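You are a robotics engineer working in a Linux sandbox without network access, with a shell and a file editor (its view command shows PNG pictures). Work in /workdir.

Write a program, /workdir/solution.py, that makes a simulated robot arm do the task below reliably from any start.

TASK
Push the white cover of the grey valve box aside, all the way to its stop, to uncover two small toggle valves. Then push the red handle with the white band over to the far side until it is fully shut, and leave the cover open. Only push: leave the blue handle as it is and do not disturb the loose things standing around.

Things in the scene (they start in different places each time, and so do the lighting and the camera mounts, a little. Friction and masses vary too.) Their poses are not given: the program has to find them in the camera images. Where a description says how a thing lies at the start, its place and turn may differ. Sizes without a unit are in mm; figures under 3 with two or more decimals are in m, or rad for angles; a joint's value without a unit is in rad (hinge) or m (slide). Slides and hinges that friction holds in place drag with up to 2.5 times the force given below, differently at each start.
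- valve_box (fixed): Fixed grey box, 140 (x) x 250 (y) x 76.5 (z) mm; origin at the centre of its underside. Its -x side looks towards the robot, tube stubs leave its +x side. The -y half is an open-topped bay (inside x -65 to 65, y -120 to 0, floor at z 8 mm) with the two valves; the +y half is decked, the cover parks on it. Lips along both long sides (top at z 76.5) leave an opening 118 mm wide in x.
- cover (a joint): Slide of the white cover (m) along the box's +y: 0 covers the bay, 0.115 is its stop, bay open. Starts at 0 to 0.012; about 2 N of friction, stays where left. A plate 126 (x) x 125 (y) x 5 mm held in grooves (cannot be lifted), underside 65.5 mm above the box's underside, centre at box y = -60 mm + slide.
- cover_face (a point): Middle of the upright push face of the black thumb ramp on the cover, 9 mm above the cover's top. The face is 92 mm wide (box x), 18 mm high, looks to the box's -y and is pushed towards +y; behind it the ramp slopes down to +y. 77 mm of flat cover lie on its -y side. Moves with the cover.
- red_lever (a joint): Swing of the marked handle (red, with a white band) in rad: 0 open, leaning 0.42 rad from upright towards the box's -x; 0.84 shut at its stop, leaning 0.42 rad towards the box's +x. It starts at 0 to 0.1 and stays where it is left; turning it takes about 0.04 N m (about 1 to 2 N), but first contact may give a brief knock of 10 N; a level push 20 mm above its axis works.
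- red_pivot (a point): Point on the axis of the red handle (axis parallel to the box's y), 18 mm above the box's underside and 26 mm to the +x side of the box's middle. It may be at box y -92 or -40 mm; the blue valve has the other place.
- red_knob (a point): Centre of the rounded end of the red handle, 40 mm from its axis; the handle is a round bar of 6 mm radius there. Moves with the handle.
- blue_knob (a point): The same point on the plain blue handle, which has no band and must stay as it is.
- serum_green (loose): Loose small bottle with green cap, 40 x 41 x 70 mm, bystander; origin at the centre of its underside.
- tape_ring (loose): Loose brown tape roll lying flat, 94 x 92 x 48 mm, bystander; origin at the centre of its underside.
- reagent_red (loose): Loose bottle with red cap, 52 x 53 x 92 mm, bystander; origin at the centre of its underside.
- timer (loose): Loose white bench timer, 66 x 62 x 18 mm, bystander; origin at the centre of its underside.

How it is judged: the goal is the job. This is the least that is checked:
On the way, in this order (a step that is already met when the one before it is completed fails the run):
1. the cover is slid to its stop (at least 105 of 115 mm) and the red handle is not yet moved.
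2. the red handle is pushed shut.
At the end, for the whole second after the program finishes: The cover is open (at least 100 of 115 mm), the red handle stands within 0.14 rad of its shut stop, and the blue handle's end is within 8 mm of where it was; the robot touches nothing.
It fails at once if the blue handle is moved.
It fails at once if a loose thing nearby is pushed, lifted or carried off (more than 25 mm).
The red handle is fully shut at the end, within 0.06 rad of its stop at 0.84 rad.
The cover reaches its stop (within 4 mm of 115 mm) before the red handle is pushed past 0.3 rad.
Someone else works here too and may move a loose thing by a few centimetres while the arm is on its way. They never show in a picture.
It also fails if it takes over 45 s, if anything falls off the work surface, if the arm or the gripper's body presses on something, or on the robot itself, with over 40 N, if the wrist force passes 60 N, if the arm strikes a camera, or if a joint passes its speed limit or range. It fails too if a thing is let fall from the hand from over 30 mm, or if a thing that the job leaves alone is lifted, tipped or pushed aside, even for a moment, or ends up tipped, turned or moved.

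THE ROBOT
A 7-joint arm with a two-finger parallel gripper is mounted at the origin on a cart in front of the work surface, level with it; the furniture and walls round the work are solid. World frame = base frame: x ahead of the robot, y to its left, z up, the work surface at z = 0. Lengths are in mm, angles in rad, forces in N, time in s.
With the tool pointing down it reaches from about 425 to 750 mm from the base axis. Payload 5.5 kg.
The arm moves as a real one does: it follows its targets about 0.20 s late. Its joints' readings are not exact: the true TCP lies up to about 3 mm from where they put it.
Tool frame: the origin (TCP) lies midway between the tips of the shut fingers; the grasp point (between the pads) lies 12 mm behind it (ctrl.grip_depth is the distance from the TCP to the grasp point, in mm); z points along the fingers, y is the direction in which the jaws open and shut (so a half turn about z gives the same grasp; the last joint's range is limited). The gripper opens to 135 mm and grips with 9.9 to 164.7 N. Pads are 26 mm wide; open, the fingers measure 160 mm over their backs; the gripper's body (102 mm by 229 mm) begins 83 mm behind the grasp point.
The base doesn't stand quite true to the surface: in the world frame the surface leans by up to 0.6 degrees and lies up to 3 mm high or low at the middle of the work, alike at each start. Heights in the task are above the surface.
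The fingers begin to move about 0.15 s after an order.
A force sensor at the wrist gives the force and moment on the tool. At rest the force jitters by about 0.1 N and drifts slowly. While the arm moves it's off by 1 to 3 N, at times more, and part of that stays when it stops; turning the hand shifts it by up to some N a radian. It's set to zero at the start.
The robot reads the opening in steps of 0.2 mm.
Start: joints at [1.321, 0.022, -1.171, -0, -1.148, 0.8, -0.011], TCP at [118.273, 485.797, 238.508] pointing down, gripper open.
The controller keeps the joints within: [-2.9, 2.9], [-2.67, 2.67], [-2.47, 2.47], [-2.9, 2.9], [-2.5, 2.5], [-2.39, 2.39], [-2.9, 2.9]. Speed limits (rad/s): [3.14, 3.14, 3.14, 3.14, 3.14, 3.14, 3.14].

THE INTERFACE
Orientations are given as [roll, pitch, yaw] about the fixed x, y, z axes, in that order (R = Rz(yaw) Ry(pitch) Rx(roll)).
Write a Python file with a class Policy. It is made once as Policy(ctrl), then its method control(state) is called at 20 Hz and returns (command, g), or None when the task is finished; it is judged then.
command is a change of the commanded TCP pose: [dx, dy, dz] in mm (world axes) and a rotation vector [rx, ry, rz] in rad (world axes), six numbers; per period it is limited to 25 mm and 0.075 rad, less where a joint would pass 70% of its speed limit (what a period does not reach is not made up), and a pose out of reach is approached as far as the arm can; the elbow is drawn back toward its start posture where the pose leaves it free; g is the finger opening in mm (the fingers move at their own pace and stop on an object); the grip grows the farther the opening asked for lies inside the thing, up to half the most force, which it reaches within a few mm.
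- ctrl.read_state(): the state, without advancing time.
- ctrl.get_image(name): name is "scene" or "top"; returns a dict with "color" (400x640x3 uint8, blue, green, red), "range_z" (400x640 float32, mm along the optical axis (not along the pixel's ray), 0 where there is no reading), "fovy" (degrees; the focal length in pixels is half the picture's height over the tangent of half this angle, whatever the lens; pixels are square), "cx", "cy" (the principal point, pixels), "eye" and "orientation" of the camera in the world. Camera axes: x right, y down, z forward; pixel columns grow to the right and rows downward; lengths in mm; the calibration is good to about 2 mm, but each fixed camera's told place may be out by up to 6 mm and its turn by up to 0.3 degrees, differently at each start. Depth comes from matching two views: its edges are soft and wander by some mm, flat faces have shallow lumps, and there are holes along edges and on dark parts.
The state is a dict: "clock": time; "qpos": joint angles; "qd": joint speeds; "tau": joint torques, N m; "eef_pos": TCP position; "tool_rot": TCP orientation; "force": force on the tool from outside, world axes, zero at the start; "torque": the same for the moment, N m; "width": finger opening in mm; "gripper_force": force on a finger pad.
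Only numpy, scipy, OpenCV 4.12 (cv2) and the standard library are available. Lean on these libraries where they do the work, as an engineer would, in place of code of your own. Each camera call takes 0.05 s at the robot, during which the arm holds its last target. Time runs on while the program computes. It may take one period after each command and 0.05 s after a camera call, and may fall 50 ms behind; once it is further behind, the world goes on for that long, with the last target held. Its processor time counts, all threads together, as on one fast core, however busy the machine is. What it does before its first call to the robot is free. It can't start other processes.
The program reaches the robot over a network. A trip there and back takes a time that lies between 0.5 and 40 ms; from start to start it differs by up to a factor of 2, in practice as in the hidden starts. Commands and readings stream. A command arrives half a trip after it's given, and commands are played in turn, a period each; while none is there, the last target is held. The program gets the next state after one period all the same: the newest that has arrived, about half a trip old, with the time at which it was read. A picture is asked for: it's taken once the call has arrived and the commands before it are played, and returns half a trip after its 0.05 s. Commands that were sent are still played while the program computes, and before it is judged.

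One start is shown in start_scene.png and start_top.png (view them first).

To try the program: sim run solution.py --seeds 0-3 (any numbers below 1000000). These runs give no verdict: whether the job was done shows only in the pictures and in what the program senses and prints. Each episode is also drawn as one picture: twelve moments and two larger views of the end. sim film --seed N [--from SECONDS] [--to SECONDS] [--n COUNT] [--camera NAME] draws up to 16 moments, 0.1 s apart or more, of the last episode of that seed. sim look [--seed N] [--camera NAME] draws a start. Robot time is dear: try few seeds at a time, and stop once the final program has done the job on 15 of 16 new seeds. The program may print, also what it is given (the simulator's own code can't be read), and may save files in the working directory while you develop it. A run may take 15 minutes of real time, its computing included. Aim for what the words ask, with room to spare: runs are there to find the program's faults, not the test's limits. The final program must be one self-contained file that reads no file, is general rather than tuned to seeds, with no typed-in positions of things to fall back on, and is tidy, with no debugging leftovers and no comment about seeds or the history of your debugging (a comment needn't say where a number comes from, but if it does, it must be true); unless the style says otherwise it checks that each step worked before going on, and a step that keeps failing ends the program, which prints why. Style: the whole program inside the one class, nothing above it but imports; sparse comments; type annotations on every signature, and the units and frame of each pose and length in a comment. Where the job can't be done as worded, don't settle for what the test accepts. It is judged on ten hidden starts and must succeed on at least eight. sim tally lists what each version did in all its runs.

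View /workdir/start_scene.png

View /workdir/start_top.png

```bash
cd /workdir; ls -la; sim --help; sim run --help; sim film --help; sim look --help; nproc; python3 -V
```

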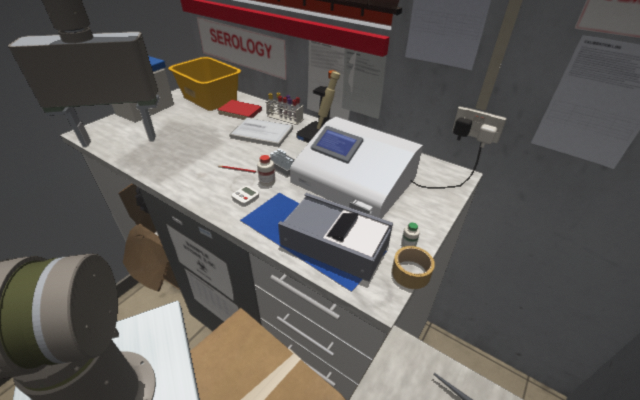

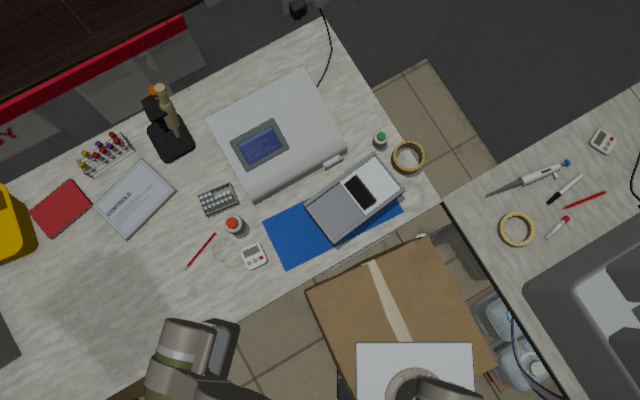

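```text
total 716
drwxr-xr-x  3 agent agent   4096 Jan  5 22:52 .
drwxr-xr-x 23 root  root    4096 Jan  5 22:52 ..
drwxr-xr-x  2 agent agent   4096 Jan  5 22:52 pics
-rw-r--r--  1 agent agent 339446 Jan  1  1970 start_scene.png
-rw-r--r--  1 agent agent 376999 Jan  1  1970 start_top.png
usage: sim [-h] {run,look,film,tally} ...

positional arguments:
  {run,look,film,tally}

options:
  -h, --help            show this help message and exit
usage: sim run [-h] [--seeds SEEDS] [--film] program

positional arguments:
  program

options:
  -h, --help     show this help message and exit
  --seeds SEEDS
  --film
usage: sim film [-h] [--seed SEED] [--from START] [--to STOP] [--n N]
                [--camera CAMERA]

options:
  -h, --help       show this help message and exit
  --seed SEED
  --from START
  --to STOP
  --n N
  --camera CAMERA
usage: sim look [-h] [--seed SEED] [--camera CAMERA]

options:
  -h, --help       show this help message and exit
  --seed SEED
  --camera CAMERA
4
Python 3.13.15
```

```bash
cd /workdir; mkdir -p data; cat > grab.py <<'E'
import numpy as np, pickle, time, os
class Policy:
    def __init__(s,ctrl): s.c=ctrl
    def control(s,st):
        d={n:[s.c.get_image(n) for _ in range(3)] for n in ('top','scene')}
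        d['st']=st
        k=len(os.listdir('data'))
        pickle.dump(d,open('data/g%d_%d.pkl'%(k,int(d['top'][0]['eye'][0]*1000)),'wb'))
        print(st)
        for n in ('top','scene'): print({k:v for k,v in d[n][0].items() if k not in('color','range_z')})
        print([a for a in dir(s.c) if a[0]!='_'], s.c.grip_depth)
        return None
E
time sim run grab.py --seeds 0-5; ls data pics
```

```text
seed 0: ran (1.64 s)
  peaks (forces smoothed over 0.04 s; joint_speed as a share of its limit): {'wrist_N': 0.02, 'joint_speed': 0.0}
  printed:
    {'clock': 0.0, 'qpos': array([ 1.32059861e+00,  2.29768604e-02, -1.17156500e+00,  7.58378560e-05,
           -1.14815282e+00,  8.00199573e-01, -1.13966934e-02]), 'qd': array([-0.0027552 , -0.00114   , -0.00234841, -0.00015845,  0.0007805 ,
            0.00388912,  0.00030874]), 'tau': array([ -0.0500078 , -40.2478543 ,  47.16503099,  -2.24045662,
             4.13369537,  -0.04992128,   0.05039854]), 'eef_pos': array([118.15030198, 485.4700972 , 237.96585048]), 'tool_rot': array([ 3.14150729e+00, -1.30070991e-03, -1.80956938e+00]), 'force': array([0., 0., 0.]), 'torque': array([-0.00408023, -0.00263925, -0.00613732]), 'gripper_force': 0.0, 'width': 135.16}
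    {'fovy': 44.96167387040648, 'cx': 313.241200419968, 'cy': 199.1764962113276, 'eye': array([ 313.66181518,  289.06260722, 1370.90366008]), 'orientation': array([-2.95800942, -0.01044861, -1.56820361])}
    {'fovy': 58.68114298196615, 'cx': 321.78024226358616, 'cy': 202.3153404802046, 'eye': array([ 237.6571918 , -404.63638368,  677.32100127]), 'orientation': array([-2.26911535,  0.02284666, -0.43628297])}
    ['MotionError', 'get_image', 'grip_depth', 'read_state'] 11.5
seed 1: ran (1.66 s)
  peaks (forces smoothed over 0.04 s; joint_speed as a share of its limit): {'wrist_N': 0.02, 'joint_speed': 0.0}
  printed:
    {'clock': 0.0, 'qpos': array([ 1.32060065e+00,  2.29787339e-02, -1.17156785e+00,  7.38029584e-05,
           -1.14815224e+00,  8.00204980e-01, -1.14007341e-02]), 'qd': array([-0.00235762, -0.00013029,  0.0028388 ,  0.00219362,  0.00112178,
            0.00182537,  0.00108768]), 'tau': array([-4.26573937e-02, -4.01931603e+01,  4.71913244e+01, -2.17534955e+00,
            4.18241607e+00, -2.89149558e-02,  4.95421833e-02]), 'eef_pos': array([118.14956154, 485.46712949, 237.9635991 ]), 'tool_rot': array([ 3.14150907e+00, -1.31028492e-03, -1.80956405e+00]), 'force': array([0., 0., 0.]), 'torque': array([ 0.00605637, -0.01385669,  0.00409964]), 'gripper_force': 0.0, 'width': 135.16}
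    {'fovy': 44.96167387040648, 'cx': 313.241200419968, 'cy': 199.1764962113276, 'eye': array([ 313.43448315,  278.33599906, 1366.50694333]), 'orientation': array([-2.9822692 , -0.01177373, -1.58987149])}
    {'fovy': 58.68114298196615, 'cx': 321.78024226358616, 'cy': 202.3153404802046, 'eye': array([ 253.83037119, -386.23055498,  679.82797056]), 'orientation': array([-2.26606091e+00, -8.50630160e-04, -4.40577319e-01])}
    ['MotionError', 'get_image', 'grip_depth', 'read_state'] 11.5
seed 2: ran (1.63 s)
  peaks (forces smoothed over 0.04 s; joint_speed as a share of its limit): {'wrist_N': 0.02, 'joint_speed': 0.0}
  printed:
    {'clock': 0.0, 'qpos': array([ 1.32060340e+00,  2.29788039e-02, -1.17156654e+00,  7.56472175e-05,
           -1.14815447e+00,  8.00206620e-01, -1.13993717e-02]), 'qd': array([ 0.00165849,  0.0009545 ,  0.00153264, -0.00214057,  0.00078615,
            0.00043809,  0.00024724]), 'tau': array([-5.09944970e-02, -4.02433632e+01,  4.71095799e+01, -2.24105320e+00,
            4.14867937e+00, -4.62092729e-02, -8.76164129e-03]), 'eef_pos': array([118.14698133, 485.46638723, 237.96396925]), 'tool_rot': array([ 3.14150733e+00, -1.31288468e-03, -1.80956198e+00]), 'force': array([0., 0., 0.]), 'torque': array([ 0.00152528,  0.00795746, -0.00433393]), 'gripper_force': 0.0, 'width': 135.16}
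    {'fovy': 44.96167387040648, 'cx': 313.241200419968, 'cy': 199.1764962113276, 'eye': array([ 299.72959505,  271.04587061, 1395.44699838]), 'orientation': array([-2.96258716e+00, -8.26798014e-05, -1.59981615e+00])}
    {'fovy': 58.68114298196615, 'cx': 321.78024226358616, 'cy': 202.3153404802046, 'eye': array([ 232.9991311 , -404.86664064,  685.9190562 ]), 'orientation': array([-2.27730152, -0.00670796, -0.42775195])}
    ['MotionError', 'get_image', 'grip_depth', 'read_state'] 11.5
seed 3: ran (1.63 s)
  peaks (forces smoothed over 0.04 s; joint_speed as a share of its limit): {'wrist_N': 0.02, 'joint_speed': 0.0}
  printed:
    {'clock': 0.0, 'qpos': array([ 1.32060142e+00,  2.29784360e-02, -1.17156858e+00,  7.54148949e-05,
           -1.14814949e+00,  8.00203903e-01, -1.13987271e-02]), 'qd': array([ 0.00023929,  0.00149109, -0.00063326, -0.00150753, -0.00053107,
           -0.00189267, -0.00010732]), 'tau': array([ 4.53414764e-03, -4.02200070e+01,  4.71381350e+01, -2.29100262e+00,
            4.14725743e+00, -1.44635153e-02,  6.09570505e-02]), 'eef_pos': array([118.14879087, 485.46898863, 237.96363421]), 'tool_rot': array([ 3.14150761e+00, -1.30686873e-03, -1.80956469e+00]), 'force': array([0., 0., 0.]), 'torque': array([-0.00403078, -0.00560351, -0.00856874]), 'gripper_force': 0.0, 'width': 135.16}
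    {'fovy': 44.96167387040648, 'cx': 313.241200419968, 'cy': 199.1764962113276, 'eye': array([ 314.9758239 ,  270.57848658, 1390.35529354]), 'orientation': array([-2.97532877, -0.00326976, -1.58313691])}
    {'fovy': 58.68114298196615, 'cx': 321.78024226358616, 'cy': 202.3153404802046, 'eye': array([ 242.55549234, -393.15633946,  690.08055495]), 'orientation': array([-2.26515207, -0.02355837, -0.39521989])}
    ['MotionError', 'get_image', 'grip_depth', 'read_state'] 11.5
seed 4: ran (1.64 s)
  peaks (forces smoothed over 0.04 s; joint_speed as a share of its limit): {'wrist_N': 0.02, 'joint_speed': 0.0}
  printed:
    {'clock': 0.0, 'qpos': array([ 1.32060113e+00,  2.29788200e-02, -1.17156711e+00,  7.70541067e-05,
           -1.14815182e+00,  8.00203763e-01, -1.14031633e-02]), 'qd': array([-0.00082245, -0.00122135, -0.00134491,  0.00048277,  0.00051169,
           -0.00078301, -0.00011437]), 'tau': array([-3.13666130e-02, -4.02876273e+01,  4.71181481e+01, -2.23102296e+00,
            4.12237646e+00,  2.57942368e-02, -2.20112507e-02]), 'eef_pos': array([118.14796707, 485.46856498, 237.96391339]), 'tool_rot': array([ 3.14150607e+00, -1.30795585e-03, -1.80955994e+00]), 'force': array([0., 0., 0.]), 'torque': array([ 0.01591572, -0.01143133,  0.01709166]), 'gripper_force': 0.0, 'width': 135.16}
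    {'fovy': 44.96167387040648, 'cx': 313.241200419968, 'cy': 199.1764962113276, 'eye': array([ 315.62183254,  276.51518224, 1363.11758317]), 'orientation': array([-2.95578555, -0.01130021, -1.60330222])}
    {'fovy': 58.68114298196615, 'cx': 321.78024226358616, 'cy': 202.3153404802046, 'eye': array([ 249.05281089, -382.25405737,  701.45520825]), 'orientation': array([-2.30230456, -0.00521459, -0.43382979])}
    ['MotionError', 'get_image', 'grip_depth', 'read_state'] 11.5
seed 5: ran (1.63 s)
  peaks (forces smoothed over 0.04 s; joint_speed as a share of its limit): {'wrist_N': 0.02, 'joint_speed': 0.0}
  printed:
    {'clock': 0.0, 'qpos': array([ 1.32060158e+00,  2.29766523e-02, -1.17156764e+00,  7.22973424e-05,
           -1.14815143e+00,  8.00201195e-01, -1.14037825e-02]), 'qd': array([-0.00136991, -0.00242405,  0.00073006, -0.00020083,  0.00066736,
           -0.00366747, -0.00169071]), 'tau': array([-8.55389154e-03, -4.03009115e+01,  4.71682760e+01, -2.31617794e+00,
            4.11250680e+00, -5.97924338e-02,  7.27183296e-02]), 'eef_pos': array([118.15038679, 485.46911728, 237.96483948]), 'tool_rot': array([ 3.14151054e+00, -1.30341348e-03, -1.80956063e+00]), 'force': array([0., 0., 0.]), 'torque': array([-0.00134506,  0.0036003 ,  0.00577132]), 'gripper_force': 0.0, 'width': 135.16}
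    {'fovy': 44.96167387040648, 'cx': 313.241200419968, 'cy': 199.1764962113276, 'eye': array([ 290.06503769,  276.94317285, 1393.14381325]), 'orientation': array([-2.95054894, -0.00867456, -1.59040664])}
    {'fovy': 58.68114298196615, 'cx': 321.78024226358616, 'cy': 202.3153404802046, 'eye': array([ 244.56086882, -376.96726169,  678.35805939]), 'orientation': array([-2.24914245,  0.00843516, -0.46232374])}
    ['MotionError', 'get_image', 'grip_depth', 'read_state'] 11.5
6 run
data:
g0_314975.pkl
g1_299729.pkl
g2_313434.pkl
g3_313661.pkl
g4_315621.pkl
g5_290065.pkl

pics:

real	0m14.930s
user	0m0.027s
sys	0m0.008s
```

```bash
cd /workdir; cat > v.py <<'E'
import numpy as np, pickle, glob, cv2
from scipy.spatial.transform import Rotation as R
def cloud(im):
    z=im['range_z']; f=200/np.tan(np.radians(im['fovy'])/2)
    v,u=np.mgrid[:400,:640]
    p=np.dstack([(u-im['cx'])*z/f,(v-im['cy'])*z/f,z])
    return p@R.from_euler('xyz',im['orientation']).as_matrix().T+im['eye']
if __name__=='__main__':
  rows=[]
  for f in sorted(glob.glob('data/g*.pkl')):
    d=pickle.load(open(f,'rb')); row=[]
    for n,(x,y) in (('top',(250,120)),('scene',(240,160))):
        im=d[n][0]; P=cloud(im)
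        h=cv2.applyColorMap(np.clip((P[...,2]+10)*2,0,255).astype('u1'),cv2.COLORMAP_TURBO); h[im['range_z']==0]=0
        for a in (im['color'],h): row.append(cv2.resize(a[y:y+150,x:x+200],None,fx=2.4,fy=2.4,interpolation=cv2.INTER_CUBIC))
        dz=d[n][1]['range_z']-im['range_z']; m=(d[n][1]['range_z']>0)&(im['range_z']>0)
        print(n,np.median(abs(dz[m])),np.std(d[n][1]['color'].astype(float)-im['color']))
    rows.append(np.hstack(row))
  cv2.imwrite('a.png',np.vstack(rows[:3]));cv2.imwrite('b.png',np.vstack(rows[3:]))
E
python3 v.py
```

View /workdir/a.png

View /workdir/b.png

```text
top 3.4728394 1.7157190336896169
scene 2.2398376 1.225594543514356
top 3.488037 1.7631046660693621
scene 2.2618408 1.2063076704531062
top 3.4073486 1.7365957085403585
scene 2.2364502 1.2035637716490752
top 3.383667 1.6577676541048008
scene 2.2051697 1.1866555428430046
top 3.3481445 1.7429937114761413
scene 2.2241364 1.202885879364687
top 3.4580688 1.8388700901611599
scene 2.235443 1.2082202181895856
```

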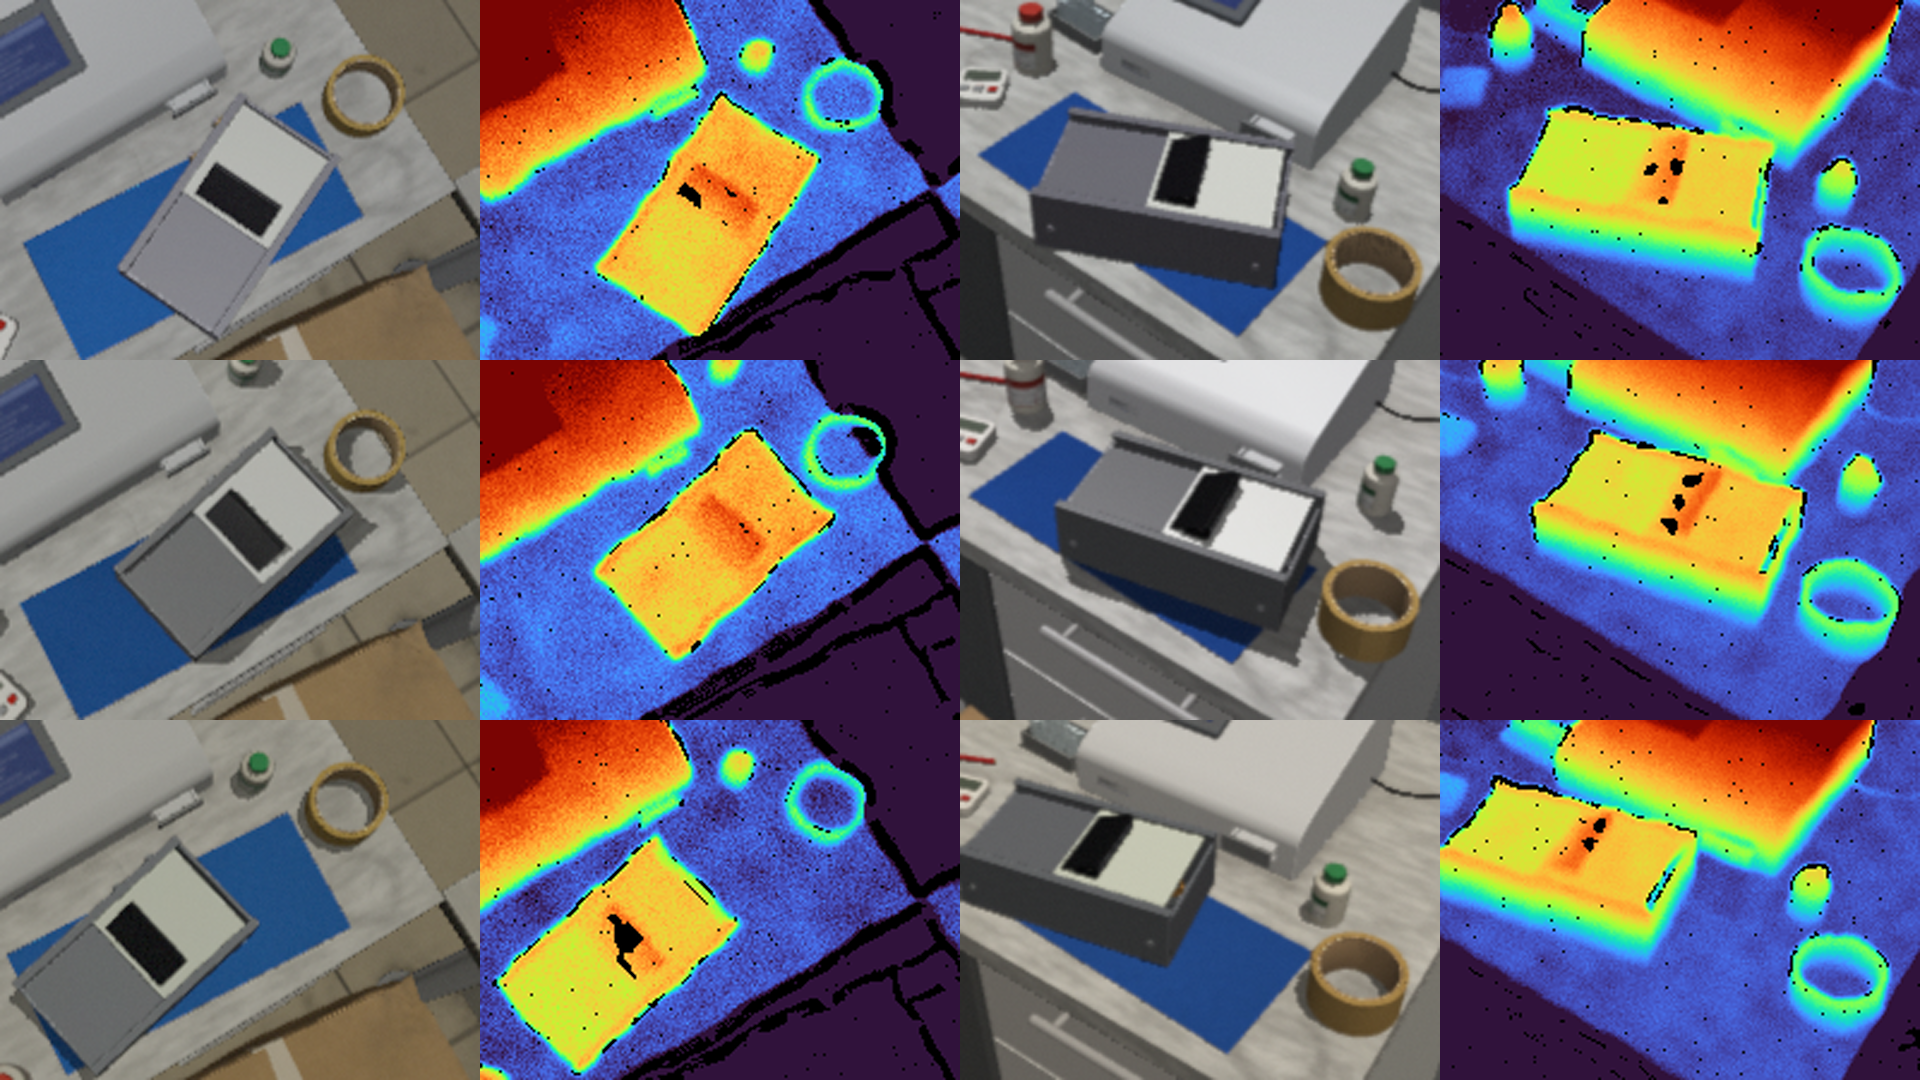

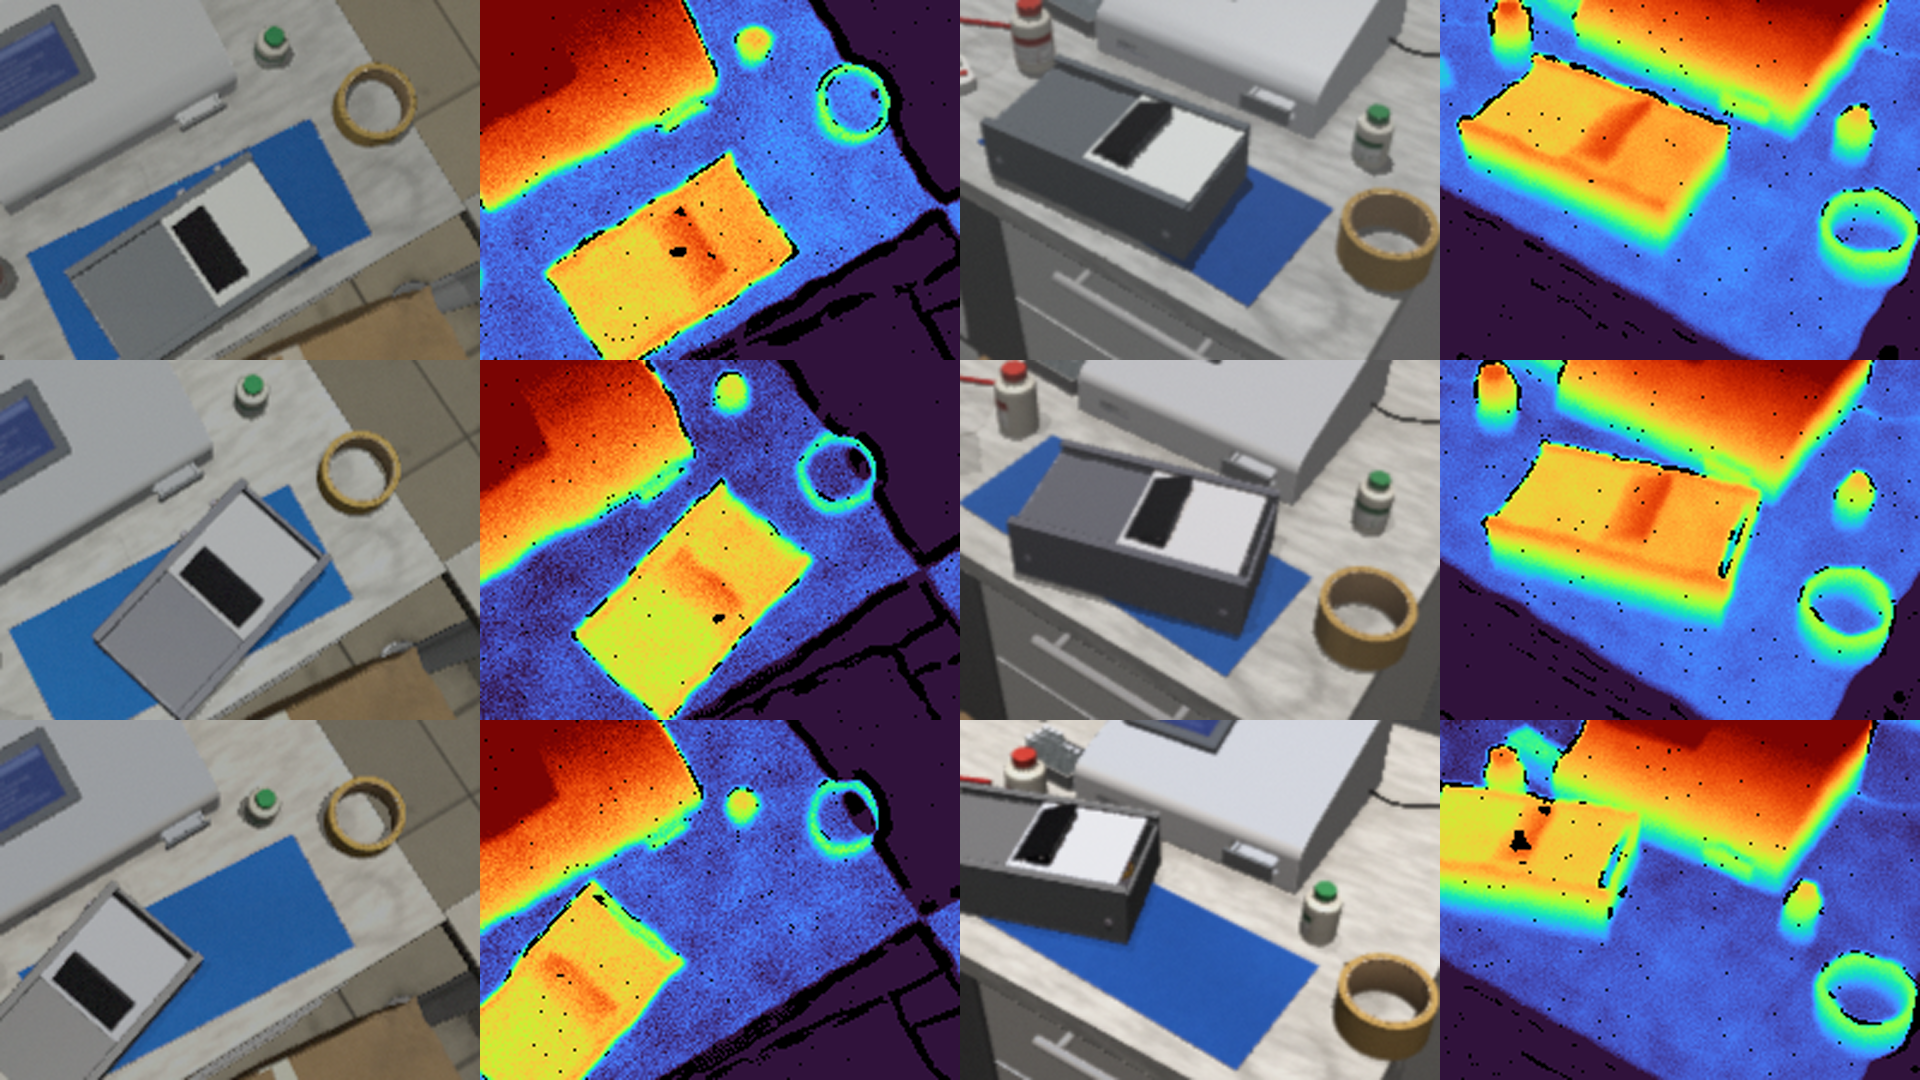

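```bash
cd /workdir; cat > fit.py <<'E'
from v import *
import time
from scipy.optimize import least_squares
def level(P):
    r=np.hypot(P[:,0],P[:,1]); Q=P[(abs(P[:,2])<25)&(r<950)][::5]
    A=np.c_[Q[:,:2],np.ones(len(Q))]; c=np.array([0,0,np.median(Q[:,2])])
    for t in (10,7,5,5):
        k=abs(A@c-Q[:,2])<t; c=np.linalg.lstsq(A[k],Q[k,2],rcond=None)[0]
    return c
def avg(ims):
    z=np.stack([i['range_z'] for i in ims]); n=(z>0).sum(0)
    im=dict(ims[0]); im['range_z']=z.sum(0)/np.maximum(n,1); im['color']=np.mean([i['color'] for i in ims],0).astype('f4'); return im
def proj(im,P):
    f=200/np.tan(np.radians(im['fovy'])/2)
    q=(P-im['eye'])@R.from_euler('xyz',im['orientation']).as_matrix()
    return (q[...,0]/q[...,2]*f+im['cx']).astype('f4'),(q[...,1]/q[...,2]*f+im['cy']).astype('f4')
if __name__=='__main__':
  rows=[]
  for f in sorted(glob.glob('data/g*.pkl')):
    d=pickle.load(open(f,'rb')); row=[]
    for n in ('top','scene'):
        im=avg(d[n]); P=cloud(im)[im['range_z']>0]; c=level(P); h=P[:,2]-P[:,:2]@c[:2]-c[2]
        k=(h>52)&(h<95)&(np.hypot(P[:,0],P[:,1])<900)
        g=np.zeros((450,450),'u1'); ij=((P[k,:2]+900)/4).astype(int); g[ij[:,1],ij[:,0]]=1
        g=cv2.morphologyEx(g,cv2.MORPH_CLOSE,np.ones((2,2))); g=cv2.morphologyEx(cv2.morphologyEx(g,cv2.MORPH_CLOSE,np.ones((3,3))),cv2.MORPH_OPEN,cv2.getStructuringElement(2,(11,11)))
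        best=min((cv2.minAreaRect(x) for x in cv2.findContours(g,0,1)[0]),key=lambda r:abs(min(r[1])-35)+abs(max(r[1])-62))
        ctr=np.array(best[0])*4-902; yaw=np.radians(best[2]+(0 if best[1][0]<best[1][1] else -90))
        print(n,np.round(c[:2]*57.3,2),round(c@[*ctr,1],1),ctr.round(1),np.round(np.array(best[1])*4),np.degrees(yaw).round(1))
        Rz=R.from_euler('z',yaw).as_matrix(); o=np.array([*ctr,c@[*ctr,1]])
        X,Y=np.mgrid[100:-100:-.66,150:-150:-.66]
        u,v=proj(im,np.dstack([X,Y,X*0+70.5])@Rz.T+o); row.append(cv2.remap(im['color'],u,v,cv2.INTER_CUBIC))
        L=(P-o)@Rz
        if n=='top':
          for nm,(a,b) in (('jaw y',(51,115)),('jaw x',(115,51))):
            m=(abs(L[:,0]-32)<a+10)&(L[:,1]>-92-b-10)&(L[:,1]<-40+b+10); print('   ',nm,np.sort(L[m,2])[-5].round())
        print('   deck',np.median(L[(abs(L[:,0])<40)&(abs(L[:,1]-70)<35)&(L[:,2]>30),2]).round(1),'cover',np.median(L[(abs(L[:,0])<40)&(abs(L[:,1]+80)<20)&(L[:,2]>30),2]).round(1))
    rows.append(np.hstack(row))
  cv2.imwrite('a.png',np.hstack([np.vstack(rows[:3]),np.vstack(rows[3:])]))
  cv2.imwrite('b.png',cv2.resize(d['scene'][0]['color'][:180,:220],None,fx=5,fy=5,interpolation=cv2.INTER_CUBIC))
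E
python3 fit.py
```

View /workdir/a.png

View /workdir/b.png

```text
top [-0.13 -0.69] 4.4 [509.  174.6] [145. 251.] 54.6
    jaw y 92.0
    jaw x 93.0
   deck 64.9 cover 74.5
scene [ 0.09 -0.62] -3.9 [580.7 258.8] [353. 298.] -35.3
   deck 71.9 cover 78.4
top [ 0.1  -0.32] 5.8 [547.6 168.5] [144. 250.] 40.6
    jaw y 90.0
    jaw x 90.0
   deck 66.7 cover 72.5
scene [ 0.02 -0.21] 0.8 [549.2 186.3] [178. 258.] 41.2
   deck 65.3 cover 72.8
top [-0.11 -0.25] -0.4 [473.5 278.5] [143. 248.] 41.3
    jaw y 90.0
    jaw x 92.0
   deck 65.2 cover 72.5
scene [ 0.05 -0.28] -0.1 [484.2 279. ] [165. 257.] 42.1
   deck 65.9 cover 72.4
top [-0.07 -0.45] 6.1 [474.2 231.2] [145. 247.] 32.9
    jaw y 91.0
    jaw x 91.0
   deck 64.9 cover 72.8
scene [-0.24 -0.23] 7.2 [475.1 237.4] [165. 257.] 33.7
   deck 66.1 cover 72.4
top [-0.17 -0.46] -0.9 [502. 190.] [141. 243.] 45.0
    jaw y 92.0
    jaw x 92.0
   deck 65.6 cover 72.9
scene [-0.16 -0.51] 5.9 [505.8 195.7] [168. 255.] 46.5
   deck 65.3 cover 72.2
top [-0.08 -0.46] 0.3 [444.1 338.7] [144. 247.] 47.7
    jaw y 90.0
    jaw x 94.0
   deck 65.6 cover 70.6
scene [-0.09 -0.58] -0.1 [545.3 324.7] [260. 434.] 48.4
   deck 73.2 cover 57.1
[ WARN:0@1.031] global loadsave.cpp:1063 imwrite_ Unsupported depth image for selected encoder is fallbacked to CV_8U.
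```

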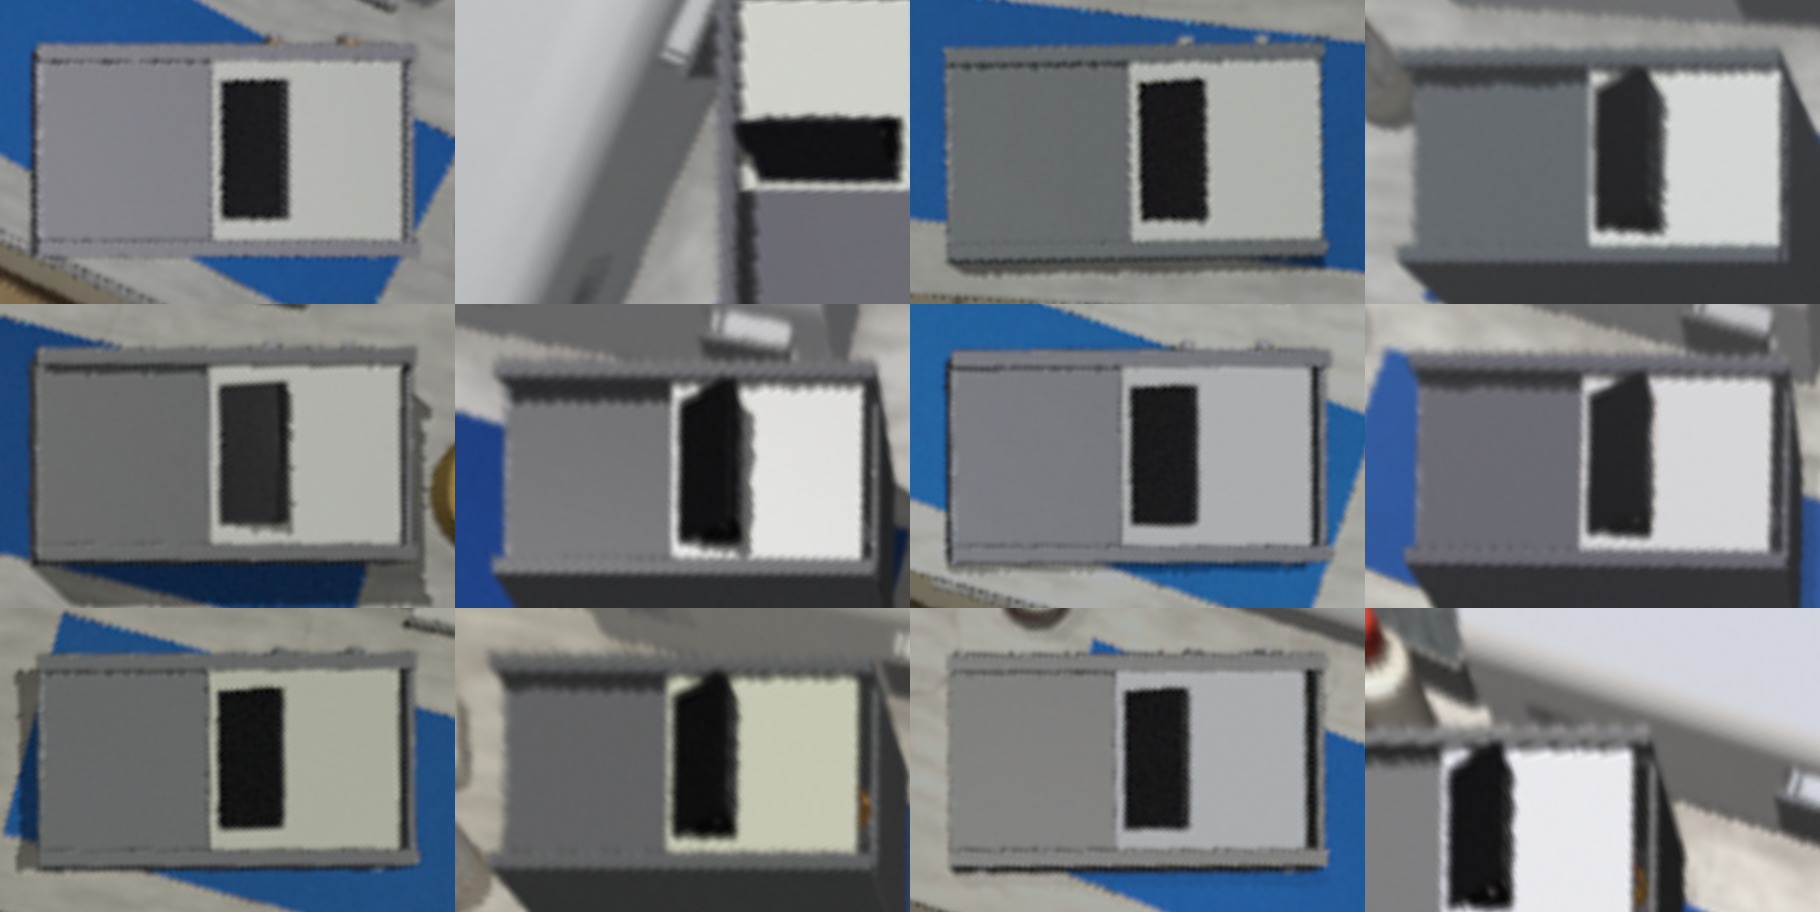

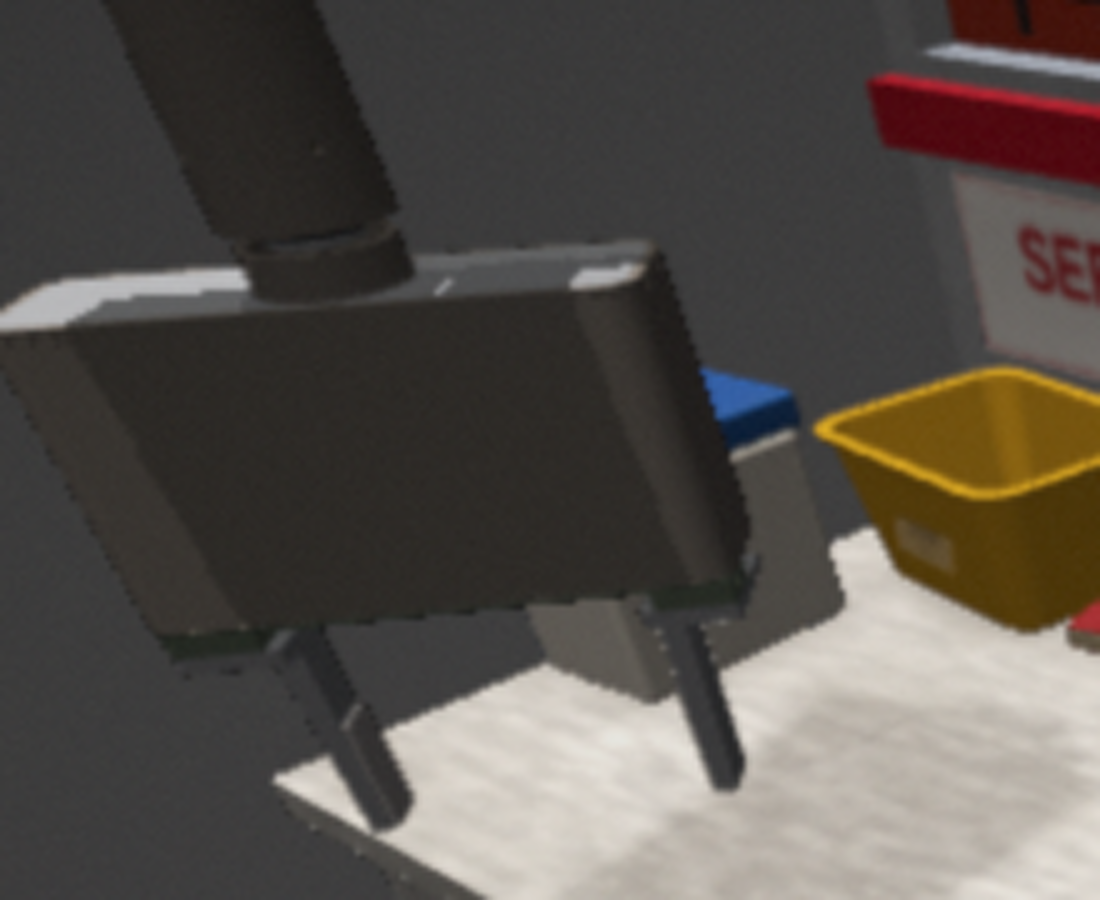

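```bash
cd /workdir; cat > solution.py <<'E'
from typing import Any, Generator, Iterator

import cv2
import numpy as np
from scipy.optimize import least_squares
from scipy.spatial.transform import Rotation


class Policy:
    """Slides the valve box's cover open, then pushes the red handle shut, with shut fingers.

    Units: mm, rad, N, s. Frames: "world" is the robot's base; "box" has its origin at the
    centre of the box's underside, +x away from the robot, +y along the cover's opening travel.
    Motion methods are generators that yield one world-frame command per period.
    """

    class Failure(Exception):
        """A step did not work and the program must end."""

    # Box geometry: mm, box frame.
    BOX_HALF = (70.0, 125.0)
    COVER_TOP_Z = 70.5
    FACE_SHUT_Y = -45.5
    FACE_OPEN_Y = 69.5
    VALVE_YS = (-92.0, -40.0)
    PIVOT_X = 26.0
    PIVOT_Z = 18.0
    HANDLE_RADIUS = 6.0
    HANDLE_LEAN = 0.42  # rad from upright, at either stop

    FINGER_HALF = (13.0, 12.5)  # mm, shut fingers along box x and y

    # TCP places: mm, box frame.
    TRAVEL_Z = 170.0
    COVER_ENTRY_Y = -80.0
    COVER_PUSH_Z = 76.5
    BAY_ENTRY_X = -28.0
    HANDLE_PUSH_Z = 45.0

    CAMERA_ERROR = 14.0  # mm, allowance for a place that was seen but not touched
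    PERIOD = 0.05  # s
    LAG = 0.25  # s, arm and network
    # Speeds, mm/s.
    TRAVEL_SPEED = 400.0
    NEAR_SPEED = 150.0
    PUSH_SPEED = 45.0
    CREEP_SPEED = 8.0
    # Forces, N.
    TOUCH_FORCE = 4.0
    STOP_FORCE = 12.0
    BLOCKED_FORCE = 25.0
    TRIES = 3

    def __init__(self, ctrl: Any) -> None:
        self.ctrl = ctrl
        self.state = ctrl.read_state()
        self.lookout = np.array(self.state["eef_pos"])  # mm, world; the arm hides nothing here
        self.target = self.lookout.copy()  # mm, world; commanded TCP
        self.target_rot = Rotation.from_euler("xyz", self.state["tool_rot"])  # tool to world
        self.box_origin = np.zeros(3)  # mm, world, as the top camera sees it
        self.box_rot = Rotation.identity()  # box to world
        self.touch_offset = np.zeros(3)  # mm, box; felt place minus seen place
        self.force_zero = np.zeros(3)  # N, world
        self.commands = self.run()

    def control(self, state: dict) -> tuple[np.ndarray, float] | None:
        self.state = state
        command = next(self.commands, None)
        return None if command is None else (command, 0.0)

    # ---- Task ----

    def run(self) -> Iterator[np.ndarray]:
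        try:
            self.locate_box()
            yield from self.open_cover()
            yield from self.shut_valve(self.find_red_valve())
            print("Done: the cover is open and the red handle is shut.")
        except self.Failure as reason:
            print(f"Stopped: {reason}.")

    def open_cover(self) -> Iterator[np.ndarray]:
        stop_y = self.FACE_OPEN_Y - self.FINGER_HALF[1]  # mm, box; TCP at the stop
        for _ in range(self.TRIES):
            yield from self.hover(0.0, self.COVER_ENTRY_Y)
            yield from self.feel_cover_height(self.COVER_ENTRY_Y)
            yield from self.move(self.to_world(0.0, self.COVER_ENTRY_Y, self.COVER_PUSH_Z), self.NEAR_SPEED)
            miss = yield from self.push_to_stop(1, stop_y, self.STOP_FORCE)
            yield from self.withdraw(1)
            if miss is not None and self.cover_is_open():
                self.touch_offset[1] += miss
                return
        raise self.Failure("the cover did not reach its stop")

    def feel_cover_height(self, y: float) -> Iterator[np.ndarray]:
        """Touches the cover's top at y (mm, box) to correct the camera's height."""
        yield from self.move(self.to_world(0.0, y, self.COVER_TOP_Z + self.CAMERA_ERROR), self.NEAR_SPEED)
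        yield from self.settle()
        felt = yield from self.push(2, self.COVER_TOP_Z - self.CAMERA_ERROR, self.CREEP_SPEED, self.TOUCH_FORCE)
        if felt is None:
            raise self.Failure("the cover is not where it was seen")
        self.touch_offset[2] += felt - self.COVER_TOP_Z

    def shut_valve(self, y: float) -> Iterator[np.ndarray]:
        """Pushes the handle at y (mm, box) to its far stop."""
        stop_x = (self.PIVOT_X + (self.HANDLE_PUSH_Z - self.PIVOT_Z) * np.tan(self.HANDLE_LEAN)
                  - self.HANDLE_RADIUS / np.cos(self.HANDLE_LEAN) - self.FINGER_HALF[0])  # mm, box
        for _ in range(1):
            yield from self.hover(self.BAY_ENTRY_X, y)
            yield from self.move(self.to_world(self.BAY_ENTRY_X, y, self.HANDLE_PUSH_Z), self.NEAR_SPEED)
            miss = yield from self.push_to_stop(0, stop_x, self.STOP_FORCE)
            yield from self.withdraw(0)
            self.look()

    # ---- Motion ----

    def to_world(self, x: float, y: float, z: float) -> np.ndarray:
        """The TCP target (mm, world) for a point (mm, box)."""
        return self.box_origin + self.box_rot.apply(self.touch_offset + (x, y, z))

    def to_box(self, point: np.ndarray) -> np.ndarray:
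        """The point (mm, box) for a TCP position (mm, world)."""
        return self.box_rot.inv().apply(point - self.box_origin) - self.touch_offset

    def step(self, point: np.ndarray, turn: np.ndarray | tuple = (0.0, 0.0, 0.0)) -> np.ndarray:
        """The command that takes the target to point (mm, world) and turns it (rad, world)."""
        command = np.concatenate([point - self.target, turn])
        self.target = point
        self.target_rot = Rotation.from_rotvec(turn) * self.target_rot
        return command

    def move(self, goal: np.ndarray, speed: float, rot: Rotation | None = None) -> Iterator[np.ndarray]:
        """A smooth straight move to goal (mm, world) and rot (tool to world), peaking at speed (mm/s)."""
        start = self.target
        turn = np.zeros(3) if rot is None else (rot * self.target_rot.inv()).as_rotvec()
        duration = np.pi / 2 * max(np.linalg.norm(goal - start) / speed, np.linalg.norm(turn), 0.15)
        shares = (1 - np.cos(np.linspace(0, np.pi, int(duration / self.PERIOD) + 2))) / 2
        for share, gain in zip(shares[1:], np.diff(shares)):
            yield self.step(start + share * (goal - start), gain * turn)

    def settle(self) -> Iterator[np.ndarray]:
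        """Lets the arm come to rest, clear of contact, and zeroes the force."""
        for _ in range(round(2 * self.LAG / self.PERIOD)):
            yield self.step(self.target)
        self.force_zero = np.array(self.state["force"])

    def hover(self, x: float, y: float) -> Iterator[np.ndarray]:
        """Goes above (x, y) (mm, box), pointing down, jaws along the box's y."""
        rot = self.box_rot * Rotation.from_euler("y", np.pi)
        yield from self.move(self.to_world(x, y, self.TRAVEL_Z), self.TRAVEL_SPEED, rot)

    def push(self, axis: int, end: float, speed: float, limit: float) -> Generator[np.ndarray, None, float | None]:
        """Moves along a box axis to end (mm, box) at speed (mm/s).

        Returns the coordinate (mm, box) where the resistance passed limit (N), or None.
        """
        start = self.to_box(self.target)[axis]
        direction = self.box_rot.as_matrix()[:, axis] * np.sign(end - start)
        for _ in range(round(abs(end - start) / (speed * self.PERIOD))):
            yield self.step(self.target + direction * speed * self.PERIOD)
            if (self.force_zero - self.state["force"]) @ direction > limit:
                felt = self.to_box(self.state["eef_pos"])[axis]
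                yield self.step(self.target - direction * speed * self.LAG)
                return felt
        return None

    def push_to_stop(self, axis: int, stop: float, limit: float) -> Generator[np.ndarray, None, float | None]:
        yield from self.settle()
        blocked = yield from self.push(axis, stop - self.CAMERA_ERROR, self.PUSH_SPEED, self.BLOCKED_FORCE)
        if blocked is not None:
            return None
        felt = yield from self.push(axis, stop + self.CAMERA_ERROR + 5, self.CREEP_SPEED, limit)
        return None if felt is None else felt - stop

    def withdraw(self, axis: int) -> Iterator[np.ndarray]:
        point = self.to_box(self.target)
        point[axis] -= 10.0
        yield from self.move(self.to_world(*point), self.PUSH_SPEED)
        yield from self.move(self.to_world(*point[:2], self.TRAVEL_Z), self.TRAVEL_SPEED)
        yield from self.move(self.lookout, self.TRAVEL_SPEED)
        yield from self.settle()

    # ---- Vision ----

    def look(self) -> dict:
        """The top camera's view, averaged over a few frames, with "points" (mm, world; NaN in holes)."""
        frames = [self.ctrl.get_image("top") for _ in range(3)]
        view = dict(frames[0])
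        depths = np.stack([frame["range_z"] for frame in frames])
        count = (depths > 0).sum(axis=0)
        depth = depths.sum(axis=0) / np.where(count > 0, count, np.nan)
        view["color"] = np.mean([frame["color"] for frame in frames], axis=0, dtype=np.float32)
        view["focal"] = depth.shape[0] / 2 / np.tan(np.radians(view["fovy"]) / 2)
        view["axes"] = Rotation.from_euler("xyz", view["orientation"]).as_matrix()
        row, col = np.indices(depth.shape)
        scale = depth / view["focal"]
        local = np.dstack([(col - view["cx"]) * scale, (row - view["cy"]) * scale, depth])
        view["points"] = local @ view["axes"].T + view["eye"]
        return view

    def sample(self, view: dict, image: np.ndarray, xs: np.ndarray, ys: np.ndarray, z: float) -> np.ndarray:
        """Resamples an image of the view on the grid xs (rows) by ys (columns) at height z (mm, box)."""
        x, y = np.meshgrid(xs, ys, indexing="ij")
        world = np.dstack([x, y, np.full(x.shape, z)]) @ self.box_rot.as_matrix().T + self.box_origin
        local = (world - view["eye"]) @ view["axes"]
        pixels = local[..., :2] / local[..., 2:] * view["focal"] + (view["cx"], view["cy"])
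        return cv2.remap(image.astype(np.float32), pixels.astype(np.float32), None, cv2.INTER_LINEAR)

    def locate_box(self) -> None:
        for _ in range(self.TRIES):
            view = self.look()
            points = view["points"]
            plane = self.fit_surface(points)
            height = points[..., 2] - points[..., :2] @ plane[:2] - plane[2]  # mm above the surface
            score, centre, yaw = self.match_footprint(points[abs(height - self.COVER_TOP_Z) < 22, :2])
            if score < 0.7:
                continue
            self.box_origin = np.append(centre, centre @ plane[:2] + plane[2])
            self.box_rot = Rotation.from_rotvec([plane[1], -plane[0], 0]) * Rotation.from_euler("z", yaw)
            for _ in range(2):
                self.fit_outline(view, height)
            return
        raise self.Failure("the valve box was not found")

    @staticmethod
    def fit_surface(points: np.ndarray) -> np.ndarray:
        """The work surface z = a x + b y + c (mm, world) as (a, b, c)."""
        near = points[(abs(points[..., 2]) < 25) & (np.hypot(points[..., 0], points[..., 1]) < 950)][::15]
        return least_squares(lambda p: near[:, :2] @ p[:2] + p[2] - near[:, 2], np.zeros(3),
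                             loss="cauchy", f_scale=3.0, x_scale="jac").x

    def match_footprint(self, tops: np.ndarray) -> tuple[float, np.ndarray, float]:
        """Finds a free-standing box-sized rectangle among xy points (mm, world).

        Returns the score (1 at best), the centre (mm, world) and the yaw (rad, world).
        """
        cell, reach, border = 6.0, 900.0, 20.0  # mm
        edges = np.arange(-reach, reach + cell, cell)
        filled = (np.histogram2d(*tops.T, bins=(edges, edges))[0] > 0).astype(np.float32)
        half = int((np.hypot(*self.BOX_HALF) + 1.5 * border) / cell)
        x, y = np.mgrid[-half:half + 1, -half:half + 1] * cell
        matches = []
        for yaw in np.radians(np.arange(0, 180, 4)):
            outside = np.maximum(abs(x * np.cos(yaw) + y * np.sin(yaw)) - self.BOX_HALF[0],
                                 abs(y * np.cos(yaw) - x * np.sin(yaw)) - self.BOX_HALF[1])
            body, ring = outside <= 0, (outside > 0) & (outside < border)
            scores = cv2.filter2D(filled, -1, body / body.sum() - ring / ring.sum())
            _, score, _, (col, row) = cv2.minMaxLoc(scores)
            matches.append((score, edges[[row, col]] + cell / 2, yaw))
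        score, centre, yaw = max(matches, key=lambda match: match[0])
        faces_away = centre @ (np.cos(yaw), np.sin(yaw)) > 0
        return score, centre, yaw if faces_away else yaw - np.pi

    def fit_outline(self, view: dict, height: np.ndarray) -> None:
        """Refines the box's pose on the four edges of its top in the height image (mm)."""
        raised = np.nan_to_num(np.clip((height - 15) / 40, 0, 1), nan=0.5)
        band = np.arange(-14.5, 15.0)  # mm across an edge
        rows, shifts = [], []
        for axis in (0, 1):
            along = np.arange(10 - self.BOX_HALF[1 - axis], self.BOX_HALF[1 - axis] - 9, 2.0)
            for side in (-1, 1):
                across = side * (self.BOX_HALF[axis] + band)
                grid = (across, along) if axis == 0 else (along, across)
                strip = self.sample(view, raised, *grid, self.COVER_TOP_Z)
                shifts.extend(side * (strip.sum(axis=axis) - len(band) / 2))
                rows.extend((1, 0, -a) if axis == 0 else (0, 1, a) for a in along)
        design, shifts = np.array(rows), np.array(shifts)
        dx, dy, turn = least_squares(lambda p: design @ p - shifts, np.zeros(3), loss="soft_l1", f_scale=2.0).x
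        self.box_origin = self.box_origin + self.box_rot.apply([dx, dy, 0])
        self.box_rot = self.box_rot * Rotation.from_euler("z", turn)

    def cover_is_open(self) -> bool:
        return True

    def find_red_valve(self) -> float:
        view = self.look()
        s = []
        for y in self.VALVE_YS:
            b, g, r = cv2.split(self.sample(view, view["color"], np.arange(-5, 58), y + np.arange(-15, 16), 52))
            s.append(((r > 1.8 * g) & (r > 1.8 * b)).sum() - ((b > 1.8 * r)).sum())
        print(s)
        return self.VALVE_YS[int(np.argmax(s))]
E
cat > devtail.py <<'E'

import pickle as _pk
_Base = Policy
class Policy(_Base):
    def __init__(s, c):
        s.log=[]; s.views=[]; super().__init__(c)
    def look(s):
        v=super().look(); s.views.append({k:(x.astype('f4') if k=='points' else x) for k,x in v.items()}); return v
    def push(s,axis,end,speed,limit):
        n=len(s.log); r=yield from super().push(axis,end,speed,limit)
        print('t %.1f push ax%d end %.1f v%.0f ->'%(s.state['clock'],axis,end,speed),r and round(r,1),'fmax %.1f'%max([abs(l[7+axis]) for l in s.log[n:]]+[0])); return r
    def control(s, st):
        r=super().control(st)
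        s.log.append(np.r_[st['clock'],s.to_box(s.target),s.to_box(st['eef_pos']),s.box_rot.inv().apply(st['force']-s.force_zero),st['width']])
        if r is None:
            name='data/r_%d.pkl'%(s.views[0]['eye'][0]*1000)
            print(name,'box',s.box_origin.round(1),s.box_rot.as_euler('xyz',degrees=True).round(1),'off',s.touch_offset.round(1))
            _pk.dump(dict(log=np.array(s.log),views=s.views,o=s.box_origin,R=s.box_rot.as_matrix()),open(name,'wb'))
        return r
E
cat > off.py <<'E'
import pickle,glob,time,numpy as np,cv2
from solution import Policy
class C:
    def __init__(s,d): s.d=d; s.i=0
    def read_state(s): return s.d['st']
    def get_image(s,n): s.i+=1; return s.d[n][s.i%3]
out=[]
for f in sorted(glob.glob('data/g*.pkl')):
    p=Policy(C(pickle.load(open(f,'rb')))); m=p.match_footprint
    def mm(t): r=m(t); print(r); return r
    p.match_footprint=mm
    t=time.process_time(); p.locate_box(); print(time.process_time()-t,p.box_origin.round(1),p.box_rot.as_euler('xyz',degrees=True).round(1))
    v=p.look(); a=p.sample(v,v['color'],np.arange(-90,90,.5),np.arange(-150,150,.5),73).astype('u1')
    cv2.rectangle(a,(50,40),(550,320),(0,0,255)); cv2.rectangle(a,(50,62),(550,298),(0,255,0)); out.append(a)
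cv2.imwrite('a.png',np.vstack([np.hstack(out[:3]),np.hstack(out[3:])]))
E
python3 off.py
```

View /workdir/a.png

```text
(0.8510385155677795, array([507., 177.]), np.float64(0.9773843811168246))
0.3554697969999999 [506.6 175.    4.5] [-0.3  0.6 55.2]
(0.8709011077880859, array([549., 171.]), np.float64(0.6981317007977318))
0.33450039900000017 [544.4 170.4   6. ] [-0.3  0.1 40.7]
(0.8825585246086121, array([471., 279.]), np.float64(0.6981317007977318))
0.3234809849999998 [ 4.725e+02  2.781e+02 -2.000e-01] [-0.1  0.2 41.4]
(0.8632091283798218, array([477., 231.]), np.float64(0.5585053606381855))
0.31846757199999987 [472.5 231.4   6.2] [-0.3  0.3 33.4]
(0.8836263418197632, array([501., 189.]), np.float64(0.767944870877505))
0.330270037 [500.3 188.7  -0.7] [-0.2  0.4 45.3]
(0.855907142162323, array([441., 339.]), np.float64(0.8377580409572782))
0.3018555759999999 [4.415e+02 3.380e+02 4.000e-01] [-0.3  0.4 48.2]
```

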